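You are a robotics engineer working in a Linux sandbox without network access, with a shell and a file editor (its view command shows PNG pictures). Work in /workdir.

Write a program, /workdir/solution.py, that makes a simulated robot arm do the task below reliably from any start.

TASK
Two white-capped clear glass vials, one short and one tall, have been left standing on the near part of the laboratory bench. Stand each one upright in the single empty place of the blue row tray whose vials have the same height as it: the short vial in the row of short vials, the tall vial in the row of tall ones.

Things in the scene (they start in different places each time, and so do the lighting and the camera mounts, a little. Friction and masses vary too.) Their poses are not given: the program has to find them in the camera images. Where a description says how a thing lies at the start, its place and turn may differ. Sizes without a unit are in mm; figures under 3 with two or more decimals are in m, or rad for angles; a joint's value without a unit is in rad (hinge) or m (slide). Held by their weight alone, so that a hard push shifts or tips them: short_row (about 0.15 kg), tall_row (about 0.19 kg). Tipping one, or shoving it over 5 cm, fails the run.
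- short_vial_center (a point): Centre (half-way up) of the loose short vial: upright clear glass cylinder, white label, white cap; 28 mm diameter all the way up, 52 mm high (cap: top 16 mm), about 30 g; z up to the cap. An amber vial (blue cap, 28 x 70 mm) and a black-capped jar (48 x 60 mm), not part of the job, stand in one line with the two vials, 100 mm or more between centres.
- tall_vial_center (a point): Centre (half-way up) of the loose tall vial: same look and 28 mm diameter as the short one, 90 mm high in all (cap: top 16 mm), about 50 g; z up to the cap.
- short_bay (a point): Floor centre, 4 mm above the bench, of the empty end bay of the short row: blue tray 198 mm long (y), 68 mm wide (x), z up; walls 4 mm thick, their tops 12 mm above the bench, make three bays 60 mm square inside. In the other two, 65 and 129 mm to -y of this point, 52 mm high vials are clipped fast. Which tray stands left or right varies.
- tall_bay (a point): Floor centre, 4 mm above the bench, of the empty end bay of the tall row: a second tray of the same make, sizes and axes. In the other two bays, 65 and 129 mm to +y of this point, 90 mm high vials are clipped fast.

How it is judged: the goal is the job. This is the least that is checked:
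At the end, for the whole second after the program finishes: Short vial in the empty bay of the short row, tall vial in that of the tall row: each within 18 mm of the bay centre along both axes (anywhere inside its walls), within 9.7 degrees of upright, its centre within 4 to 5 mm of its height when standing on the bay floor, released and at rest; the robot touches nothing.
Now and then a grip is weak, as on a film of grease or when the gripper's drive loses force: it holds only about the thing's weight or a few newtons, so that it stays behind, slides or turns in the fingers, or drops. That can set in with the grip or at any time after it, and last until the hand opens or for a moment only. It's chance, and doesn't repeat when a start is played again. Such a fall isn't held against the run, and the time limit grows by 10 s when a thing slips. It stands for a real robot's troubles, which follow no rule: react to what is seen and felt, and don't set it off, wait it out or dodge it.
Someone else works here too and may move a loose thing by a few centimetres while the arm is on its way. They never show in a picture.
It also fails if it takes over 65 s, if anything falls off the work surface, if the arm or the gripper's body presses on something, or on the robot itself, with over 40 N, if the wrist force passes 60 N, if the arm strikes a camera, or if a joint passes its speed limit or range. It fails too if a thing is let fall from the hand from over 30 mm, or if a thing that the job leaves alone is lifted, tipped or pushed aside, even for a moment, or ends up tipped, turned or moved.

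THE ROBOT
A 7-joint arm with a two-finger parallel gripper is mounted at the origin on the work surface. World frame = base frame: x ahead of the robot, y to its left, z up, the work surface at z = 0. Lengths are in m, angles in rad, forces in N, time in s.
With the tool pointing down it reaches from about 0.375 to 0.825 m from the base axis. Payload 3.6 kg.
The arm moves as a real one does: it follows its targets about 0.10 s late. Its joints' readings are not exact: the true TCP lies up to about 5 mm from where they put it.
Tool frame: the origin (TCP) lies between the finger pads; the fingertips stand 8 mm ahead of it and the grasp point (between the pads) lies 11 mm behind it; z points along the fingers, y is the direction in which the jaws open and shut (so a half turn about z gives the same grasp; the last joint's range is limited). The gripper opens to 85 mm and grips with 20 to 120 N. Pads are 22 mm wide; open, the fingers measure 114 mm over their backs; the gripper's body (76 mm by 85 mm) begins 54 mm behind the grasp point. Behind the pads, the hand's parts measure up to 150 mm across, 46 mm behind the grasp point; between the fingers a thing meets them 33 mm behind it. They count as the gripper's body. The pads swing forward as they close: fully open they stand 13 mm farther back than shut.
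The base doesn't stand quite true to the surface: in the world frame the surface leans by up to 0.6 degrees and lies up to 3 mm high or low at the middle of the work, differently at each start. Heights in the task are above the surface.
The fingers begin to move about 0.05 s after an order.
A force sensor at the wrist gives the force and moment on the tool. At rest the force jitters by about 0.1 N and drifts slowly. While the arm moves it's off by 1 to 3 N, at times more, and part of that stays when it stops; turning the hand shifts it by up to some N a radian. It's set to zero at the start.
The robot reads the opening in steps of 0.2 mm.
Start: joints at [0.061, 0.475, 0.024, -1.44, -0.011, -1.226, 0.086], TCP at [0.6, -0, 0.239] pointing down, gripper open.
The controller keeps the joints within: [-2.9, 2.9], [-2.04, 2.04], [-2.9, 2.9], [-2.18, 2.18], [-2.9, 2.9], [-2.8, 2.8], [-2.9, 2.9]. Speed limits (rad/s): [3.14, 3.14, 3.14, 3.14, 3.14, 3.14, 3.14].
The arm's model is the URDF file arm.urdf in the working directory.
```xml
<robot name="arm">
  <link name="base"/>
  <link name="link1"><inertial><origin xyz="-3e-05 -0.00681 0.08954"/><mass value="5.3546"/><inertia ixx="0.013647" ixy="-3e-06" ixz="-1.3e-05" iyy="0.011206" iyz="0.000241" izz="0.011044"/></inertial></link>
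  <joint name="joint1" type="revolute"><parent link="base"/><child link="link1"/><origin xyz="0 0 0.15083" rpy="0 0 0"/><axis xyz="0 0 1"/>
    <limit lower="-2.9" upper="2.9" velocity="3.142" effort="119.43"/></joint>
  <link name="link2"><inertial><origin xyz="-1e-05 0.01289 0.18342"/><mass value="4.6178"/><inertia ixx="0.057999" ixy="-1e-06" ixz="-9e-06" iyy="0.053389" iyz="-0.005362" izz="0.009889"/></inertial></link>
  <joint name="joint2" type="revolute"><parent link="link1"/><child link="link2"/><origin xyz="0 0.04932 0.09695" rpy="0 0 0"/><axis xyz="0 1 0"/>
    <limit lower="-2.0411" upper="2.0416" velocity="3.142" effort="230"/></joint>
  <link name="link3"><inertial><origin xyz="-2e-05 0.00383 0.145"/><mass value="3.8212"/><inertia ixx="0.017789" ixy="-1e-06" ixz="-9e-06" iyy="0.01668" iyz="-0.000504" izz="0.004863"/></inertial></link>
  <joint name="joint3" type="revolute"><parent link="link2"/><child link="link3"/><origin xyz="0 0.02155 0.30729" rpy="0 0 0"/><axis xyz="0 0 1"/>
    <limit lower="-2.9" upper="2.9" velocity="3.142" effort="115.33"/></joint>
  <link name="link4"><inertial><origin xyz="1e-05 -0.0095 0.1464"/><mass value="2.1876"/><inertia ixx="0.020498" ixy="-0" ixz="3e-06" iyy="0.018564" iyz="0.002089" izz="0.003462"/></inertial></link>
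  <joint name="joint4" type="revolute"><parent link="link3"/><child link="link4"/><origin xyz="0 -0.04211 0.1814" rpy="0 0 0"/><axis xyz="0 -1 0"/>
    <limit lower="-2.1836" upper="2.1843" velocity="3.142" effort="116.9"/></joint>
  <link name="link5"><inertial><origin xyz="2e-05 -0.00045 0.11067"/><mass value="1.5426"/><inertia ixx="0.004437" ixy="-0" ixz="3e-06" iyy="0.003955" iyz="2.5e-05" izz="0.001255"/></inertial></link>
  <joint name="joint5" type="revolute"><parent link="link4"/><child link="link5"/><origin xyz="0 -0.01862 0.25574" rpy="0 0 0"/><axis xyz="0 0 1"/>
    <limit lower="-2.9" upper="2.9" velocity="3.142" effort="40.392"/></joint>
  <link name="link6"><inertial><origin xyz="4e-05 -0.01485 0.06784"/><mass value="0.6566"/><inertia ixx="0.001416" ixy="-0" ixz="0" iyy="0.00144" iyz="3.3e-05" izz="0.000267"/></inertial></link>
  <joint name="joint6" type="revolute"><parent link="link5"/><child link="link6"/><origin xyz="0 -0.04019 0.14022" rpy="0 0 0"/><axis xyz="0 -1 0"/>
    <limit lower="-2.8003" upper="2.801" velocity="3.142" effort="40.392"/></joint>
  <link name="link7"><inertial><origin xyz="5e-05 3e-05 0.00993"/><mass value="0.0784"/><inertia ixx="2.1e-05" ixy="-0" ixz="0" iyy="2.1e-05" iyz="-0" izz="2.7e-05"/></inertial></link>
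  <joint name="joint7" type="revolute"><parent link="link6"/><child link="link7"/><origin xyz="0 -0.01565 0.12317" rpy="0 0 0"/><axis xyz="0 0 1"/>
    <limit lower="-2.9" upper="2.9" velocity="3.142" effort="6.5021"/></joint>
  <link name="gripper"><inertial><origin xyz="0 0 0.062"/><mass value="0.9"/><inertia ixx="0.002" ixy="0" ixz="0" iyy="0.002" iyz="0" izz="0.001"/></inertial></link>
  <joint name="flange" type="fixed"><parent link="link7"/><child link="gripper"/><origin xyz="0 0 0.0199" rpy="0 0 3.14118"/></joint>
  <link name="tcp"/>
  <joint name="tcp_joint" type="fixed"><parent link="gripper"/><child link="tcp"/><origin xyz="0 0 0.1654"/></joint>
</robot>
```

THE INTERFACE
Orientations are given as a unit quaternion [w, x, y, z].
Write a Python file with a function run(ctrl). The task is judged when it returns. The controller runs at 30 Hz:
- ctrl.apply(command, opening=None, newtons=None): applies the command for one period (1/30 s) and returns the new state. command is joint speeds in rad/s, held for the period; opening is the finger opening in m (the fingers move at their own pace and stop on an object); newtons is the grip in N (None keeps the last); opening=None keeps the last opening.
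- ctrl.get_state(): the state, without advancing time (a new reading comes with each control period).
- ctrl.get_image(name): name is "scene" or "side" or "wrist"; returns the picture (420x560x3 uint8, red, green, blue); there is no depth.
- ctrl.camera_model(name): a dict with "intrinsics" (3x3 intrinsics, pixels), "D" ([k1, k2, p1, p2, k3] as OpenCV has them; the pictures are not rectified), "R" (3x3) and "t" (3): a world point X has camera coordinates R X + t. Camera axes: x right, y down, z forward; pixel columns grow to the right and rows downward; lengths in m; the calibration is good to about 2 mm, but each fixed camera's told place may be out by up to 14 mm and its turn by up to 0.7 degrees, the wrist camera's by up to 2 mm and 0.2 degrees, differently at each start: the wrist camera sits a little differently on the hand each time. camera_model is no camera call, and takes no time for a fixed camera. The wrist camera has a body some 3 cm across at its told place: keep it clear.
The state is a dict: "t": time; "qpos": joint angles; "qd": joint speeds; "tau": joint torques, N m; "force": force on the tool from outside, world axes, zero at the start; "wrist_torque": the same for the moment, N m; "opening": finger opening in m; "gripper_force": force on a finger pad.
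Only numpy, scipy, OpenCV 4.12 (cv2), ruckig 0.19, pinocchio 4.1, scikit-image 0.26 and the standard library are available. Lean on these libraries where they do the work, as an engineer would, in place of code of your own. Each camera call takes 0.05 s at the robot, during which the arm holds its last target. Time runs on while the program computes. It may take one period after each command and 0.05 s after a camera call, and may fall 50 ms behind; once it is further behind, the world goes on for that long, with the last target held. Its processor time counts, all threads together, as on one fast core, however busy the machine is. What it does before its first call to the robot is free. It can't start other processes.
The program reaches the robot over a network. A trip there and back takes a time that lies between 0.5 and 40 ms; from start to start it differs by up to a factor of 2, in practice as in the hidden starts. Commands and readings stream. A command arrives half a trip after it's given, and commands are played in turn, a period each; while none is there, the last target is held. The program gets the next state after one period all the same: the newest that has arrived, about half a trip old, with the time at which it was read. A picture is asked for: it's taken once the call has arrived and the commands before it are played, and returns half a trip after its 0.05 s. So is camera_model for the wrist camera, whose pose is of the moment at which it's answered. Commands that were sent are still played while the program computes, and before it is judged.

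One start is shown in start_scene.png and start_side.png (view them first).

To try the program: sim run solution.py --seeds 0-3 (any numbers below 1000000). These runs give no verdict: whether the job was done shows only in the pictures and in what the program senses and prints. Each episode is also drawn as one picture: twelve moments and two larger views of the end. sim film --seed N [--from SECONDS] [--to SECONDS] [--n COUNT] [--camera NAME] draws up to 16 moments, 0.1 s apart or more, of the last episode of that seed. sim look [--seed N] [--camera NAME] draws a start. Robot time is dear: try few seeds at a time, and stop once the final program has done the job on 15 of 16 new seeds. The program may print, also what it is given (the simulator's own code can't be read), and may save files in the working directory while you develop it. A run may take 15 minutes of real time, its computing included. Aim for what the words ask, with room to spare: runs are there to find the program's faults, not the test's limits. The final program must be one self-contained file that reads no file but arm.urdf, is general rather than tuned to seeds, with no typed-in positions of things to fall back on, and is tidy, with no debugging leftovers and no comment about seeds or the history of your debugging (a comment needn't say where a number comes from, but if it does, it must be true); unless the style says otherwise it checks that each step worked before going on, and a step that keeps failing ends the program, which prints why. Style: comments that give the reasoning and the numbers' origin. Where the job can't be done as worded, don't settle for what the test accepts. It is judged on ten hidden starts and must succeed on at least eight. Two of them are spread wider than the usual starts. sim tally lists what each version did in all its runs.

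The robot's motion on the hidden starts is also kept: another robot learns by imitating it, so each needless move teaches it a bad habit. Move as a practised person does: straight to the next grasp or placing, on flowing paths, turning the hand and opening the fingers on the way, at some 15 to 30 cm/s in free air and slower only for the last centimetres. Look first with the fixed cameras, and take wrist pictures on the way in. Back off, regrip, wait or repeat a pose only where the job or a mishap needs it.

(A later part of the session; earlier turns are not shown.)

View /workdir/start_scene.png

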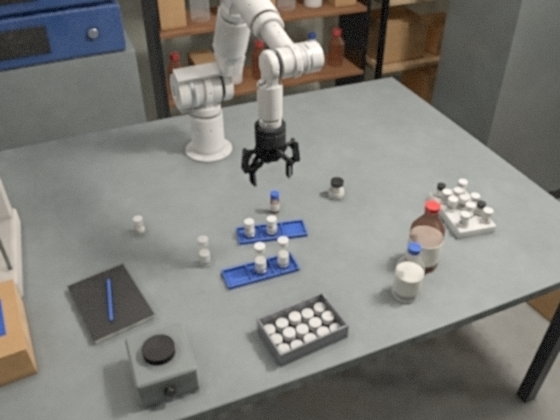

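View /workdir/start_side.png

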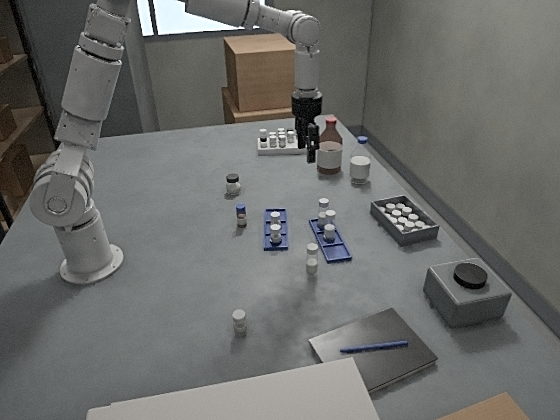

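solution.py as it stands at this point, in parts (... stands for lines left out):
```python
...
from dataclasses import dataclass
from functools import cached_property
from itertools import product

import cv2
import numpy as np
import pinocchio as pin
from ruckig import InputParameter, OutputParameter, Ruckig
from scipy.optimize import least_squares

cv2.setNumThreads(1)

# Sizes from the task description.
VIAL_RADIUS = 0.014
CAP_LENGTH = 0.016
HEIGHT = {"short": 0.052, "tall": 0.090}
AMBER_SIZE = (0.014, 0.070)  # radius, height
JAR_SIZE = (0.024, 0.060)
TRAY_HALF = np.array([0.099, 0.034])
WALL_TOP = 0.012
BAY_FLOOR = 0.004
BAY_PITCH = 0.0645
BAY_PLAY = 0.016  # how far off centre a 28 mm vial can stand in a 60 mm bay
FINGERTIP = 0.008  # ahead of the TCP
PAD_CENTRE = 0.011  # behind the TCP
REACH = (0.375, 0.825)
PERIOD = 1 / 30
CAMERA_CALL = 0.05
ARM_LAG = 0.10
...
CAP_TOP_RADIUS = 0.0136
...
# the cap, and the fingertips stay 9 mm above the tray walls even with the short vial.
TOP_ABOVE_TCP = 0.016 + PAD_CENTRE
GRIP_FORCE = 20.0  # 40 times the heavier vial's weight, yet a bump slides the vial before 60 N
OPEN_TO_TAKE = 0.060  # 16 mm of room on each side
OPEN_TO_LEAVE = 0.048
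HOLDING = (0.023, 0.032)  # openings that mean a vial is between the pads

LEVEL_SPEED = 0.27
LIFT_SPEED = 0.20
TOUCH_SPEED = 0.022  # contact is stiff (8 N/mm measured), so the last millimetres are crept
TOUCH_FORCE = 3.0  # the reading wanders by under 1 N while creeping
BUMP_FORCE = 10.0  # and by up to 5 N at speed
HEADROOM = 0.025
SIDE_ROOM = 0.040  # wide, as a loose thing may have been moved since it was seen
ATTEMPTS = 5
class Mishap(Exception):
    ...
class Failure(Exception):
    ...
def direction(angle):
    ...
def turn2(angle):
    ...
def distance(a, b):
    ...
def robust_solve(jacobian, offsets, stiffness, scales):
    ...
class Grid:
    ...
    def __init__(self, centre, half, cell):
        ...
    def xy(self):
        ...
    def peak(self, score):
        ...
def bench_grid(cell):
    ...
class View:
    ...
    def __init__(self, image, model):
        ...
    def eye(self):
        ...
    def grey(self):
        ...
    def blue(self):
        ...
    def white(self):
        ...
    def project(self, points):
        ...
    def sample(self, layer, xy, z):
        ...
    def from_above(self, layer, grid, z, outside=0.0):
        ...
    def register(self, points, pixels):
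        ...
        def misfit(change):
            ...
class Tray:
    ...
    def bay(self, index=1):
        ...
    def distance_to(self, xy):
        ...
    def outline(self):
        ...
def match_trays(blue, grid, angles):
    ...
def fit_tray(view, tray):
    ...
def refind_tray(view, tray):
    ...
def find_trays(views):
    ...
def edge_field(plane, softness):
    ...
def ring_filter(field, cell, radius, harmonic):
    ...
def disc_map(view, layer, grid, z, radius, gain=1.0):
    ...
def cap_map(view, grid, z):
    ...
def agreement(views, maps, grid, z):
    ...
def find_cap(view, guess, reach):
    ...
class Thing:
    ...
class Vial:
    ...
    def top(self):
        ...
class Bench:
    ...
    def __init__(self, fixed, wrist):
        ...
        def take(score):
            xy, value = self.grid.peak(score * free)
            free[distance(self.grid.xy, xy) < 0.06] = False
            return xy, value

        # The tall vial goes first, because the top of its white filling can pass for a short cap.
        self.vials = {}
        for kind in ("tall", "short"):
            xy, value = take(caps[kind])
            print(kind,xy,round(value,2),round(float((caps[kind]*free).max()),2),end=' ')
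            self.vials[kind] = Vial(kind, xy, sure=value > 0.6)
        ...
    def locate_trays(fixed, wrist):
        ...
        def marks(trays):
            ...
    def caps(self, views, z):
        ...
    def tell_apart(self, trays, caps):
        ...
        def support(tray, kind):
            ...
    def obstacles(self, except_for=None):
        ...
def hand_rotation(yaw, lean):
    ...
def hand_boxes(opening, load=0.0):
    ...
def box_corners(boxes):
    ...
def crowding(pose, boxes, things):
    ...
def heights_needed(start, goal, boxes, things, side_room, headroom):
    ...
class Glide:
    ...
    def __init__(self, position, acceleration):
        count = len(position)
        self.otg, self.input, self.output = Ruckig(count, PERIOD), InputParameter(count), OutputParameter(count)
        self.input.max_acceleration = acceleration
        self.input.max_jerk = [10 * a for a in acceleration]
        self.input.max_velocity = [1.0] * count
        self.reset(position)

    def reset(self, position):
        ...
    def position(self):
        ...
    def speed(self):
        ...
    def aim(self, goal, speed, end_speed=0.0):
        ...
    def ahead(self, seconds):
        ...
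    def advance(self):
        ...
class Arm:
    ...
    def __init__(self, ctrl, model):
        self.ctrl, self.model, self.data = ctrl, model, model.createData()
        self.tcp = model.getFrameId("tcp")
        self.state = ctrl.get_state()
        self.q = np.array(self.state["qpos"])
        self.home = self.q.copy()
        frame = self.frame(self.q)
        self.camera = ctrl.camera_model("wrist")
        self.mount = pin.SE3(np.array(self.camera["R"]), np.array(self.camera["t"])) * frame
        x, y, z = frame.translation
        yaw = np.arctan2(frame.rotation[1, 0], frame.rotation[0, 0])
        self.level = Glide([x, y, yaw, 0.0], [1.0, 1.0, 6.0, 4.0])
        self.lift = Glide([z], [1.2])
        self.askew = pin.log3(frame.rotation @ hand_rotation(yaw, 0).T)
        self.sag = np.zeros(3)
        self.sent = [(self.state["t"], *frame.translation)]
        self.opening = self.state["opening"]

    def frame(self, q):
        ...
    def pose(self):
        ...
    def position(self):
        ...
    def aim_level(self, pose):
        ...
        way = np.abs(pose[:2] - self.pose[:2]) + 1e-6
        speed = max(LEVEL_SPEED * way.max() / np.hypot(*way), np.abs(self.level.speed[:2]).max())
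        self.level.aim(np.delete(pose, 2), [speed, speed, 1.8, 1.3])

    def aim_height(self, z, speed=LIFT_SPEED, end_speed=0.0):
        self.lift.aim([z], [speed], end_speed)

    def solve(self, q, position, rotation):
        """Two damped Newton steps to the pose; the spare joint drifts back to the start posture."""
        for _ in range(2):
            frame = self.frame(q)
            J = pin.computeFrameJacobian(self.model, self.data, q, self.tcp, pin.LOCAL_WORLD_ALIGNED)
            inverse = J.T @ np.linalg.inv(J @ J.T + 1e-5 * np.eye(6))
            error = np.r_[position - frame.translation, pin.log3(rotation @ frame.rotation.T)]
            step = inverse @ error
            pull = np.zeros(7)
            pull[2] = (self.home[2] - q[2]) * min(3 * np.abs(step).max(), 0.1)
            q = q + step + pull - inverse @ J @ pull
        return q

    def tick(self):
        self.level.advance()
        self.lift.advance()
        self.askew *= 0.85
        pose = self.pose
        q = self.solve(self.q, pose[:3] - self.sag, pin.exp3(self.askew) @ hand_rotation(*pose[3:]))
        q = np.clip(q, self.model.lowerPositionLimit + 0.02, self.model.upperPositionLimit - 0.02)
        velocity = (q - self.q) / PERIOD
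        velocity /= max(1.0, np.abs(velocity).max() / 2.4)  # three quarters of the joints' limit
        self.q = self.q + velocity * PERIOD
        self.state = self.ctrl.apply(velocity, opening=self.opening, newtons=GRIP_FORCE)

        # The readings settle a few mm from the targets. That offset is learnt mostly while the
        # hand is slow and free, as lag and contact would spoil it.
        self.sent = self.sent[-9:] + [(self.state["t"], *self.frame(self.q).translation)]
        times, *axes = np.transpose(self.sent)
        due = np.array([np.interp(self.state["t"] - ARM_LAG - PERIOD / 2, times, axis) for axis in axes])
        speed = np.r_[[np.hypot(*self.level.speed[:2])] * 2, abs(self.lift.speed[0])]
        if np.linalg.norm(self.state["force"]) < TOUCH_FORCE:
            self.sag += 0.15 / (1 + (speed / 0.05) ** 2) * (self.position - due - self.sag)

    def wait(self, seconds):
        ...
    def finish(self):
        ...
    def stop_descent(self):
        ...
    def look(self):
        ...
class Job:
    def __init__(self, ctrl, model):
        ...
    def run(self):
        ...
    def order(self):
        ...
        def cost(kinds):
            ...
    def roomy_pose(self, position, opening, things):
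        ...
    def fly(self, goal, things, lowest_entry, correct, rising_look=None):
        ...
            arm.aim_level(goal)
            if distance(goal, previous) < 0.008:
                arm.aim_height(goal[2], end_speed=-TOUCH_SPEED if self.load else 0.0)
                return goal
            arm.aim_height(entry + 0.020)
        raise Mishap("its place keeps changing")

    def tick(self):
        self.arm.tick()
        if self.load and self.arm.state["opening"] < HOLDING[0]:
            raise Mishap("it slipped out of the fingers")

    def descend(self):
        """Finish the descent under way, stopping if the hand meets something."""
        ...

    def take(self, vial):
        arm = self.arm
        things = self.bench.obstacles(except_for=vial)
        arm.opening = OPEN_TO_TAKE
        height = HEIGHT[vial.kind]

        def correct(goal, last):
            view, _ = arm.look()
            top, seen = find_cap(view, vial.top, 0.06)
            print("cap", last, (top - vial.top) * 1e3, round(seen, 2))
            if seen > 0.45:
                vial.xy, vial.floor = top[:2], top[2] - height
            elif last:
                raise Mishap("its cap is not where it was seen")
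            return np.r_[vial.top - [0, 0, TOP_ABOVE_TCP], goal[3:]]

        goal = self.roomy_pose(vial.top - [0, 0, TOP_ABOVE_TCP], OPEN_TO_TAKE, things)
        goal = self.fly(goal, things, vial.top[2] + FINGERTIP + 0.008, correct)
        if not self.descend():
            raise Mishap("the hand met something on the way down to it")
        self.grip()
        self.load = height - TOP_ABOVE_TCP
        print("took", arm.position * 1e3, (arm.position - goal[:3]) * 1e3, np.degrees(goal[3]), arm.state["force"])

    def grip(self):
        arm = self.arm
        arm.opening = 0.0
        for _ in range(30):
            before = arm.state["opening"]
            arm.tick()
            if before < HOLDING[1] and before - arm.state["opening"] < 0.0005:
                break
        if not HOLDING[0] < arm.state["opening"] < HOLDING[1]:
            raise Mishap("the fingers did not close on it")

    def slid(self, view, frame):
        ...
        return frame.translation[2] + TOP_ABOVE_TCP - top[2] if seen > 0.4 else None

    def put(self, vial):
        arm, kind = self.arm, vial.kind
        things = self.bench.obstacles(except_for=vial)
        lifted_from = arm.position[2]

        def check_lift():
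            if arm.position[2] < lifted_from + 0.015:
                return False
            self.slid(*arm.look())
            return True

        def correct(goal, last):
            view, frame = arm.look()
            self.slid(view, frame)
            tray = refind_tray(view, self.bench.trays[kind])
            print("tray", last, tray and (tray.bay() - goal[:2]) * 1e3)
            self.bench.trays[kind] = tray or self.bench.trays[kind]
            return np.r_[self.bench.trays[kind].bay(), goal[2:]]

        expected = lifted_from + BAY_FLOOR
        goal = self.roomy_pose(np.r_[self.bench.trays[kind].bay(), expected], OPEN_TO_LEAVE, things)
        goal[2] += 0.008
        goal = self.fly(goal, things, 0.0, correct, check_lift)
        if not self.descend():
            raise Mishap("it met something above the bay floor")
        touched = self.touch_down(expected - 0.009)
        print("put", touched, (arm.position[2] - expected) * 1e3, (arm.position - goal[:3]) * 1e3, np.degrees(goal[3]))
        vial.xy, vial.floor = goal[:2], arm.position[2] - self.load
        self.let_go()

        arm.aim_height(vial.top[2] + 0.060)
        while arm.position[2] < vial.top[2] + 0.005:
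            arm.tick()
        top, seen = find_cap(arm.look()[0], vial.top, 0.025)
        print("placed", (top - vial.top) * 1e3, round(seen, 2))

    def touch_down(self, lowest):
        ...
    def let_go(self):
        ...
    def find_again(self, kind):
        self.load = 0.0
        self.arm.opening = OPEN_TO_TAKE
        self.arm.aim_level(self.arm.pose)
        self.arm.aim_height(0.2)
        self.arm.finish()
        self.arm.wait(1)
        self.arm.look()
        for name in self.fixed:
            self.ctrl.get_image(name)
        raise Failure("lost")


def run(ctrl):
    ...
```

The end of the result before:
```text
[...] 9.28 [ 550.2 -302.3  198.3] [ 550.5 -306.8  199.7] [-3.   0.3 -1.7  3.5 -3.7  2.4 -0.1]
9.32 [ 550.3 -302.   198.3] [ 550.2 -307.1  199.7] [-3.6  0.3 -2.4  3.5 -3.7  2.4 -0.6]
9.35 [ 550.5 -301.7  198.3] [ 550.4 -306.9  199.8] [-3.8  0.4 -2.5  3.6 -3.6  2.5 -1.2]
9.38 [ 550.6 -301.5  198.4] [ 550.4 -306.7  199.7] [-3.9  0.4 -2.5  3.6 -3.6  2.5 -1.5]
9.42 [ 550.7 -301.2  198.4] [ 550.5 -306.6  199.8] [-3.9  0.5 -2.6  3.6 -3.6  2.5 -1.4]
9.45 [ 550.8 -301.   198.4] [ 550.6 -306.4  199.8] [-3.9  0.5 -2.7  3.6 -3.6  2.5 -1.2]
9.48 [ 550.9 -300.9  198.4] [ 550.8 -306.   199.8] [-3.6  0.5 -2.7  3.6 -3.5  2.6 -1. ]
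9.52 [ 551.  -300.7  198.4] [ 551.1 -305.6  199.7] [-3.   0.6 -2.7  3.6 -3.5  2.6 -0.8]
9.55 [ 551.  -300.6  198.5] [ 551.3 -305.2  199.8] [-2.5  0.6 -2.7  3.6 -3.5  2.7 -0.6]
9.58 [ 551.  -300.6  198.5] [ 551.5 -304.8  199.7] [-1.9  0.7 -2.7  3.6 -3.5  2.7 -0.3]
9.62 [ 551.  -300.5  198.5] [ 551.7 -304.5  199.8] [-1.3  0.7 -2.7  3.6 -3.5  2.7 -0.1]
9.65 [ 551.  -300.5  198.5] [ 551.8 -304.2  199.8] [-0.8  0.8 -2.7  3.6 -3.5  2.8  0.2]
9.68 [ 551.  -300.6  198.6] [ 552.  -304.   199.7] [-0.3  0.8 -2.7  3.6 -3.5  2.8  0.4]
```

```bash
cd /workdir; python - <<'E'
import pickle,numpy as np
np.set_printoptions(precision=1,suppress=True,linewidth=200)
import sys;sys.path.insert(0,'.')
L=pickle.load(open('data/exp1.pkl','rb'))[0]
for i,(s,q,x) in enumerate(L):
    if i in(0,1,2) or (i>44 and i%4==0): print(i,(s['qpos']-q)*1e3)
for r in ('15446273','15457335'):
  d=pickle.load(open(f'data/run_{r}.pkl','rb'));q=d['P'][2][1]['qpos'].copy();print(r,q*1e3)
  for i,(s,v,o) in enumerate(d['L']):
    q=q+v/30
    if i>5 and max(np.abs(x[1]).max() for x in d['L'][i-4:i+1])<.03 and i%2==0: print(i,(s['qpos']-q)*1e3)
E
```

```text
0 [-2.2  1.5  2.3  2.9  0.2 -4.5 -6.7]
1 [-2.3  1.4  2.2  3.   0.2 -4.5 -5.6]
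2 [-2.6  1.1  1.6  3.7  0.2 -4.  -4.2]
48 [-2.9 -1.2 -2.9  4.3  0.3 -1.2 -2.5]
52 [-2.1 -0.3 -3.   3.6  0.1 -0.3 -0. ]
56 [-2.1 -0.1 -3.   3.6 -0.  -0.2  0.2]
60 [-2.1 -0.1 -3.   3.6 -0.  -0.2  0.2]
64 [-2.8 -0.8 -2.9  4.1  0.  -1.7  0.2]
68 [ -3.3  -6.1  -2.4   7.8   0.4 -10.3   0.5]
72 [ -3.7  -7.7  -1.3   8.3   0.6 -14.    0.9]
76 [ -3.3 -18.   -0.6  13.6   0.9 -29.6   0.8]
80 [ -3.7 -16.2  -1.7  11.3   0.8 -25.8   0.5]
84 [ -3.8  -7.4  -2.2   6.4   0.7 -12.8   0.2]
88 [-3.6 -5.8 -2.5  5.7  0.4 -9.   0.1]
92 [-3.7 -0.8 -2.8  3.8  0.1 -2.   0.1]
96 [-3.7 -0.2 -2.9  3.6  0.1 -0.6  0.1]
100 [-3.7 -0.2 -2.9  3.6  0.  -0.4  0.1]
104 [-3.7 -0.2 -2.9  3.6  0.  -0.4  0.1]
108 [-3.8 -0.4 -3.   3.6 -0.1  0.6  0.1]
112 [-3.7 -0.3 -3.   3.7 -0.2  0.8  0.1]
116 [-3.7 -0.3 -3.   3.7 -0.1  0.8  0.1]
120 [-3.7 -0.2 -3.   3.7 -0.2  0.9  0. ]
124 [-3.4  8.4 -3.4 -0.2 -0.6 13.3  0.4]
128 [ -3.2  26.5  -5.  -12.   -1.9  28.7   0.8]
132 [ -3.   20.9  -6.5 -10.8  -3.3  30.9   0.7]
136 [ -2.6  26.9  -6.5 -18.4  -2.7  42.2   0.8]
140 [ -2.9  15.8  -6.  -11.5  -2.4  26.6   0.4]
144 [-3.6  4.5 -4.5 -1.3 -1.3  6.5  0.1]
148 [-3.8  1.6 -3.6  1.9 -0.6  0.6  0. ]
152 [-3.8  1.  -3.2  2.6 -0.3 -0.2  0. ]
156 [-4.1 -2.7 -2.8  6.3  0.  -6.8 -0. ]
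160 [ -5.1 -17.3  -1.4  19.7   0.6 -24.6  -0.6]
164 [ -6.8 -26.3   0.8  24.1   2.  -40.   -1.6]
168 [ -7.4 -28.3   0.9  22.4   3.6 -44.   -1.8]
172 [ -7.2 -20.5   0.5  15.6   3.7 -30.7  -1.5]
176 [ -6.3  -7.6  -0.8   8.1   2.2 -11.1  -0.7]
180 [-5.2 -4.9 -1.9  6.3  1.2 -6.4 -0.4]
184 [-4.5 -4.6 -2.3  5.8  0.8 -6.1 -0.3]
188 [-4.  -4.1 -2.5  5.5  0.5 -5.9 -0.2]
192 [-3.9 -3.9 -2.7  5.5  0.2 -6.2 -0.1]
196 [-3.5 -3.4 -3.4  5.8 -0.8 -2.9 -0. ]
200 [-3.5 -3.4 -3.6  5.8 -0.9 -2.3 -0. ]
204 [-3.5 -3.2 -3.5  5.5 -0.8 -1.3 -0. ]
208 [-3.5 -0.3 -3.5  3.6 -0.8  0.3 -0. ]
212 [-3.6  0.2 -3.5  3.6 -0.8  0.3 -0. ]
216 [-3.5  0.2 -3.5  3.6 -0.7  0.3  0.1]
220 [-3.4  3.4 -3.6  2.2 -0.9  4.8  0.2]
224 [-2.6 23.8 -4.8 -9.2 -1.3 29.1  1.2]
228 [ -1.8  33.3  -5.5 -17.   -1.7  43.2   2. ]
232 [ -0.7  25.9  -5.4 -15.9  -1.4  38.4   1.7]
236 [-1.1 10.  -4.4 -5.4 -0.8 14.2  1. ]
240 [-2.2  2.6 -3.5  0.9 -0.2  1.6  0.5]
15446273 [   64.4   475.5    26.4 -1443.8    -8.2 -1225.8    85.9]
48 [-3.7 -3.1 -3.   4.4 -2.7 -2.4 -0.1]
50 [-3.8 -2.7 -3.   4.7 -3.3 -1.9  0.1]
180 [-1.6 -4.  -3.4  4.8 -3.  -3.2 -0.1]
182 [-2.3 -2.7 -3.2  4.3 -3.  -1.7 -0.2]
184 [-2.8 -1.8 -3.1  3.9 -2.9 -0.7 -0.3]
186 [-3.1 -1.5 -3.   4.  -2.9  0.4 -0.3]
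15457335 [   59.6   475.5    26.4 -1443.8    -8.2 -1228.5    85.3]
46 [ 1.  -3.6 -3.4  4.2 -3.2  0.2  1.3]
48 [ 0.5 -2.4 -3.2  3.9 -3.1  1.3  0.9]
50 [ 0.4 -2.2 -3.2  4.1 -3.3  2.1  0.7]
190 [ 2.1 -2.2 -2.5  4.2 -2.9  1.2  0.2]
192 [-2.7 -1.5 -2.5  4.1 -2.9  1.9 -1. ]
240 [ 0.7 -0.8 -1.4  2.5 -3.7  1.6 -0. ]
242 [ 5.7 -0.6 -0.5  2.9 -3.6  1.8  1.5]
244 [ 5.4 -0.4 -0.7  3.2 -3.7  1.9  2.6]
246 [ 4.1 -0.2 -0.6  3.3 -3.8  2.   2.1]
248 [ 2.5 -0.  -0.6  3.4 -3.8  2.1  1.6]
250 [ 0.6  0.1 -1.   3.5 -3.8  2.2  1. ]
252 [-1.7  0.2 -1.5  3.5 -3.7  2.3  0.4]
254 [-3.6  0.3 -2.4  3.5 -3.7  2.4 -0.6]
256 [-3.9  0.4 -2.5  3.6 -3.6  2.5 -1.5]
258 [-3.9  0.5 -2.7  3.6 -3.6  2.5 -1.2]
260 [-3.   0.6 -2.7  3.6 -3.5  2.6 -0.8]
262 [-1.9  0.7 -2.7  3.6 -3.5  2.7 -0.3]
264 [-0.8  0.8 -2.7  3.6 -3.5  2.8  0.2]
```

```bash
cd /workdir; python - <<'E'
s=open('solution.py').read()
def rep(a,b):
    global s
    assert a in s,a
    s=s.replace(a,b)
def between(a,b,new):
    global s
    i=s.index(a);j=s.index(b,i);s=s[:i]+new+s[j:]
rep("            print(kind,xy,round(value,2),round(float((caps[kind]*free).max()),2),end=' ')\n","")
rep("import InputParameter, OutputParameter, Ruckig","import InputParameter, OutputParameter, Ruckig, Synchronization")
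rep("[10 * a for a in acceleration]","[a / RAMP for a in acceleration]\n        self.input.synchronization = Synchronization.Phase")
rep("LEVEL_SPEED = 0.27\nLIFT_SPEED = 0.20","""LEVEL_SPEED, LEVEL_ACCELERATION = 0.25, 0.7
LIFT_SPEED, LIFT_ACCELERATION = 0.18, 0.9
RAMP = 0.2  # time to build up the acceleration; harder starts set the joints swinging in their play""")
rep("[1.0, 1.0, 6.0, 4.0]","[LEVEL_ACCELERATION, LEVEL_ACCELERATION, 4.0, 3.0]")
rep("Glide([z], [1.2])","Glide([z], [LIFT_ACCELERATION])")
rep("""        self.sag = np.zeros(3)
        self.sent = [(self.state["t"], *frame.translation)]
""","""        self.offset, self.offset_weight = np.zeros(7), np.full(7, 4.0)
        self.sent = [(self.state["t"], *self.q)]
""")
between("        q = self.solve(self.q, pose[:3] - self.sag","    def wait",'''        self.wanted = self.solve(self.wanted, pose[:3], pin.exp3(self.askew) @ hand_rotation(*pose[3:]))
        q = np.clip(self.wanted - self.offset, self.model.lowerPositionLimit + 0.02,
                    self.model.upperPositionLimit - 0.02)
        velocity = (q - self.q) / PERIOD
        velocity /= max(1.0, np.abs(velocity).max() / 2.4)  # three quarters of the joints' limit
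        self.q = self.q + velocity * PERIOD
        self.state = self.ctrl.apply(velocity, opening=self.opening, newtons=GRIP_FORCE)

        # The readings settle a steady few mrad from the summed commands, some 3 mm at the hand. A
        # running mean learns this, mostly while a joint is slow, when its lag does not matter.
        self.sent = self.sent[-9:] + [(self.state["t"], *self.q)]
        times, *joints = np.transpose(self.sent)
        due = np.array([np.interp(self.state["t"] - ARM_LAG, times, joint) for joint in joints])
        weight = 1 / (1 + ((np.abs(velocity) + np.abs(self.state["qd"])) / 0.2) ** 2)
        self.offset_weight += weight
        self.offset += weight / self.offset_weight * (self.state["qpos"] - due - self.offset)

''')
rep("        self.home = self.q.copy()","        self.home, self.wanted = self.q.copy(), self.q.copy()")
between("    def fly(","    def tick(self):\n        self.arm.tick()",'''    def fly(self, goal, things, lowest_entry):
        """Up, over and down towards the goal in one sweep. Returns on the way down, at the last
        moment at which the hand could still stop above everything: the time for a last look."""
        arm = self.arm
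        boxes = hand_boxes(2 * VIAL_RADIUS if self.load else arm.opening, self.load)
        entry = max(lowest_entry, heights_needed(goal, goal, boxes, things, 0.010, 0.008)[1].max())
        gaps, heights = heights_needed(arm.pose, goal, boxes, things, SIDE_ROOM, HEADROOM)
        cruise = max(heights.max(), entry + 0.020)

        if arm.pose[2] < cruise:
            arm.aim_height(cruise)
            self.tick()
            # Level travel starts as soon as the rise will be ahead of it at every obstacle; it takes
            # over 0.2 s to cover its first 5 mm.
            while any(arm.lift.ahead(gap / LEVEL_SPEED + 0.2)[0] < height - 0.010
                      for gap, height in zip(gaps, heights)):
                self.tick()
        arm.aim_level(goal)
        self.tick()
        if arm.pose[2] > cruise:
            slope = (arm.pose[2] - cruise) / max(arm.level.time_left - 0.3, 0.1)
            arm.aim_height(cruise, np.clip(slope, 0.02, LIFT_SPEED))
        while arm.level.time_left > (arm.pose[2] - entry) / LIFT_SPEED + 0.25 or arm.lift.speed[0] > 0.08:
            self.tick()
        arm.aim_height(goal[2])
        while arm.pose[2] - arm.braking_distance() > entry + 0.012:
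            self.tick()

    def home_in(self, plan, observe, things, lowest_entry):
        """Fly to `plan()`, let `observe()` update what it rests on, and go on down if the goal has
        hardly changed. If someone has moved the thing, fly to its new place and look again."""
        for _ in range(3):
            goal = plan()
            self.fly(goal, things, lowest_entry)
            seen = observe(*self.arm.look())
            if distance(seen, goal) < 0.010:
                goal[:3] = seen
                self.arm.aim_level(goal)
                return goal
        raise Mishap("its place keeps changing")

''')
rep("    def solve(self","""    def braking_distance(self):
        speed = abs(self.lift.speed[0])
        return speed * (speed / LIFT_ACCELERATION + RAMP) / 2

    def solve(self""")
between("        def correct(goal, last):\n            view, _","        if not self.descend():",'''        def observe(view, _):
            top, seen = find_cap(view, vial.top, 0.06)
            print("cap", (top - vial.top) * 1e3, round(seen, 2))
            if seen < 0.5 or abs(top[2] - vial.top[2]) > 0.012:
                raise Mishap("its cap is not where it was seen")
            vial.xy, vial.floor = top[:2], top[2] - height
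            return vial.top - [0, 0, TOP_ABOVE_TCP]

        goal = self.home_in(lambda: self.roomy_pose(vial.top - [0, 0, TOP_ABOVE_TCP], OPEN_TO_TAKE, things),
                            observe, things, vial.top[2] + FINGERTIP + 0.008)
        arm.aim_height(goal[2])
''')
rep("""        arm.opening = 0.0
""","""        arm.opening = 0.0
        arm.tick()
        view, frame = arm.look()
        top, seen = find_cap(view, self.cur.top, 0.04)
        print("closing", (top - self.cur.top) * 1e3, round(seen, 2))
""")
rep("        height = HEIGHT[vial.kind]\n","        height = HEIGHT[vial.kind]\n        self.cur = vial\n")
between("        def check_lift","        if not self.descend():",'''        def observe(view, frame):
            self.slid(view, frame)
            tray = refind_tray(view, self.bench.trays[kind])
            print("tray", tray and (tray.bay() - self.bench.trays[kind].bay()) * 1e3)
            self.bench.trays[kind] = tray or self.bench.trays[kind]
            return np.r_[self.bench.trays[kind].bay(), expected]

        expected = lifted_from + BAY_FLOOR
        arm.aim_height(lifted_from + 0.1)
        while arm.position[2] < lifted_from + 0.008:
            self.tick()
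        self.slid(*arm.look())
        goal = self.home_in(lambda: self.roomy_pose(np.r_[self.bench.trays[kind].bay(), expected], OPEN_TO_LEAVE, things),
                            observe, things, 0.0)
        arm.aim_height(goal[2] + 0.007, end_speed=-TOUCH_SPEED)
''')
rep("        self.arm.aim_level(self.arm.pose)\n        self.arm.aim_height(0.2)","        self.arm.aim_level(self.arm.pose)\n        self.arm.aim_height(0.16)")
rep("            self.ctrl.get_image(name)\n","            View(self.ctrl.get_image(name), dict(intrinsics=self.fixed[name].K, D=self.fixed[name].D, R=self.fixed[name].R, t=self.fixed[name].t))\n")
open('solution.py','w').write(s)
E
echo '{"drop":28,"grip":2}' > cfg.json; sim run dev.py --seeds 2-5
```

```text
seed 2: ran (12.37 s, 0.21 s of it while the program computed)
  peaks (forces smoothed over 0.04 s; joint_speed as a share of its limit): {'wrist_N': 7.95, 'joint_speed': 0.48}; upsets: ['short_vial was moved 19 mm at 1.0 s']
  printed:
    cap [13.3 -6.8 -3.3] 0.85
    cap [0.5 0.8 0.1] 0.87
    closing [-0.2  0.6 -0.8] 0.75
    took [519.1 -13.   22.1] [ 0.8 -1.   0.3] -50.5226985537279 [-0.3 -0.1  3.8]
    hand [-1.5  0.2 26.5] 0.71
    hand [-1.9  0.8 26. ] 0.73
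    tray [-0.2  5.2]
    put True 1.35991635742733 [1.9 0.7 1.4] -70.52269855372789
    placed [0.5 1.2 1. ] 0.87
    cap [-2.1  6.2 -2. ] 0.87
    closing [-0.   1.  -1.3] 0.79
    took [499.7 222.4  61.1] [0.3 0.2 0.1] -70.52269855372788 [ 0.1 -0.1  2.9]
    hand [-0.6 -0.9 18.1] 0.74
    tall vial: it slipped out of the fingers
    Stopped: lost.
    data/run_15657101.pkl end t=11.0
seed 3: ran (15.06 s, 0.17 s of it while the program computed)
  peaks (forces smoothed over 0.04 s; joint_speed as a share of its limit): {'wrist_N': 16.04, 'joint_speed': 0.31}; upsets: ['short_vial was moved 25 mm at 1.1 s']
  printed:
    cap [-18.6  12.   -6.3] 0.64
    cap [-0.2  2.1  0.6] 0.66
    closing [0.5 0.3 0.2] 0.67
    took [ 527.2 -298.3   19. ] [-0.5 -0.4 -0.3] 0.08385552621416163 [-0.4 -0.2  4.2]
    hand [ 1.7 -1.1 27.9] 0.68
    hand [-0.3 -1.5 27.1] 0.7
    tray [-1.8 -0.4]
    put True 1.1049048559203003 [-0.3 -0.9  1.1] -39.916144473785835
    placed [ 0.1 -2.8  1.3] 0.61
    cap [-5.1 14.8 -5.4] 0.78
    cap [ 0.  -0.1  0.3] 0.67
    closing [-1.   0.7 -0.7] 0.59
    took [392.3 166.7  58. ] [ 0.8 -1.   0.1] -39.916144473785835 [-0.3 -1.   4.5]
    hand [-1.3 -0.1 27.7] 0.63
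    FORCED DROP 10.9
    tall vial: it slipped out of the fingers
    Stopped: lost.
    data/run_15651148.pkl end t=13.7
seed 4: ran (12.12 s, 0.14 s of it while the program computed)
  peaks (forces smoothed over 0.04 s; joint_speed as a share of its limit): {'wrist_N': 12.26, 'joint_speed': 0.44}
  printed:
    cap [-1.   0.9 -1.2] 0.66
    closing [-0.7  1.2 -0.9] 0.68
    took [492.1 189.   25. ] [ 0.7 -0.9  1.2] -49.891955403311584 [-0.2  1.5  6.7]
    hand [-0.9 -0.  26.7] 0.63
    hand [-0.9 -0.  27. ] 0.59
    tray [0.1 1.7]
    put True -0.9859884531244444 [-0.1  4.2 -1. ] -79.89195540331167
    placed [-0.2  4.  -0.3] 0.68
    cap [ 0.   4.5 -2.2] 0.84
    closing [-0.5  1.6 -0.9] 0.37
    took [468.8 100.2  61.4] [ 0.3 -0.3  0.6] -79.89195540331167 [0.3 1.  3.8]
    hand [-0.8 -0.4 27.8] 0.53
    FORCED DROP 8.0083
    tall vial: it slipped out of the fingers
    Stopped: lost.
    data/run_15647227.pkl end t=10.7
seed 5: ran (4.95 s, 0.16 s of it while the program computed)
  peaks (forces smoothed over 0.04 s; joint_speed as a share of its limit): {'wrist_N': 2.67, 'joint_speed': 0.21}
  printed:
    cap [12.6  3.4  4.5] 0.38
    tall vial: its cap is not where it was seen
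    Stopped: lost.
    data/run_15639421.pkl end t=3.5
seed 2 drawn, picture: /workdir/pics/film_31_2.png
seed 3 drawn, picture: /workdir/pics/film_31_3.png
seed 4 drawn, picture: /workdir/pics/film_31_4.png
seed 5 drawn, picture: /workdir/pics/film_31_5.png
4 run
```

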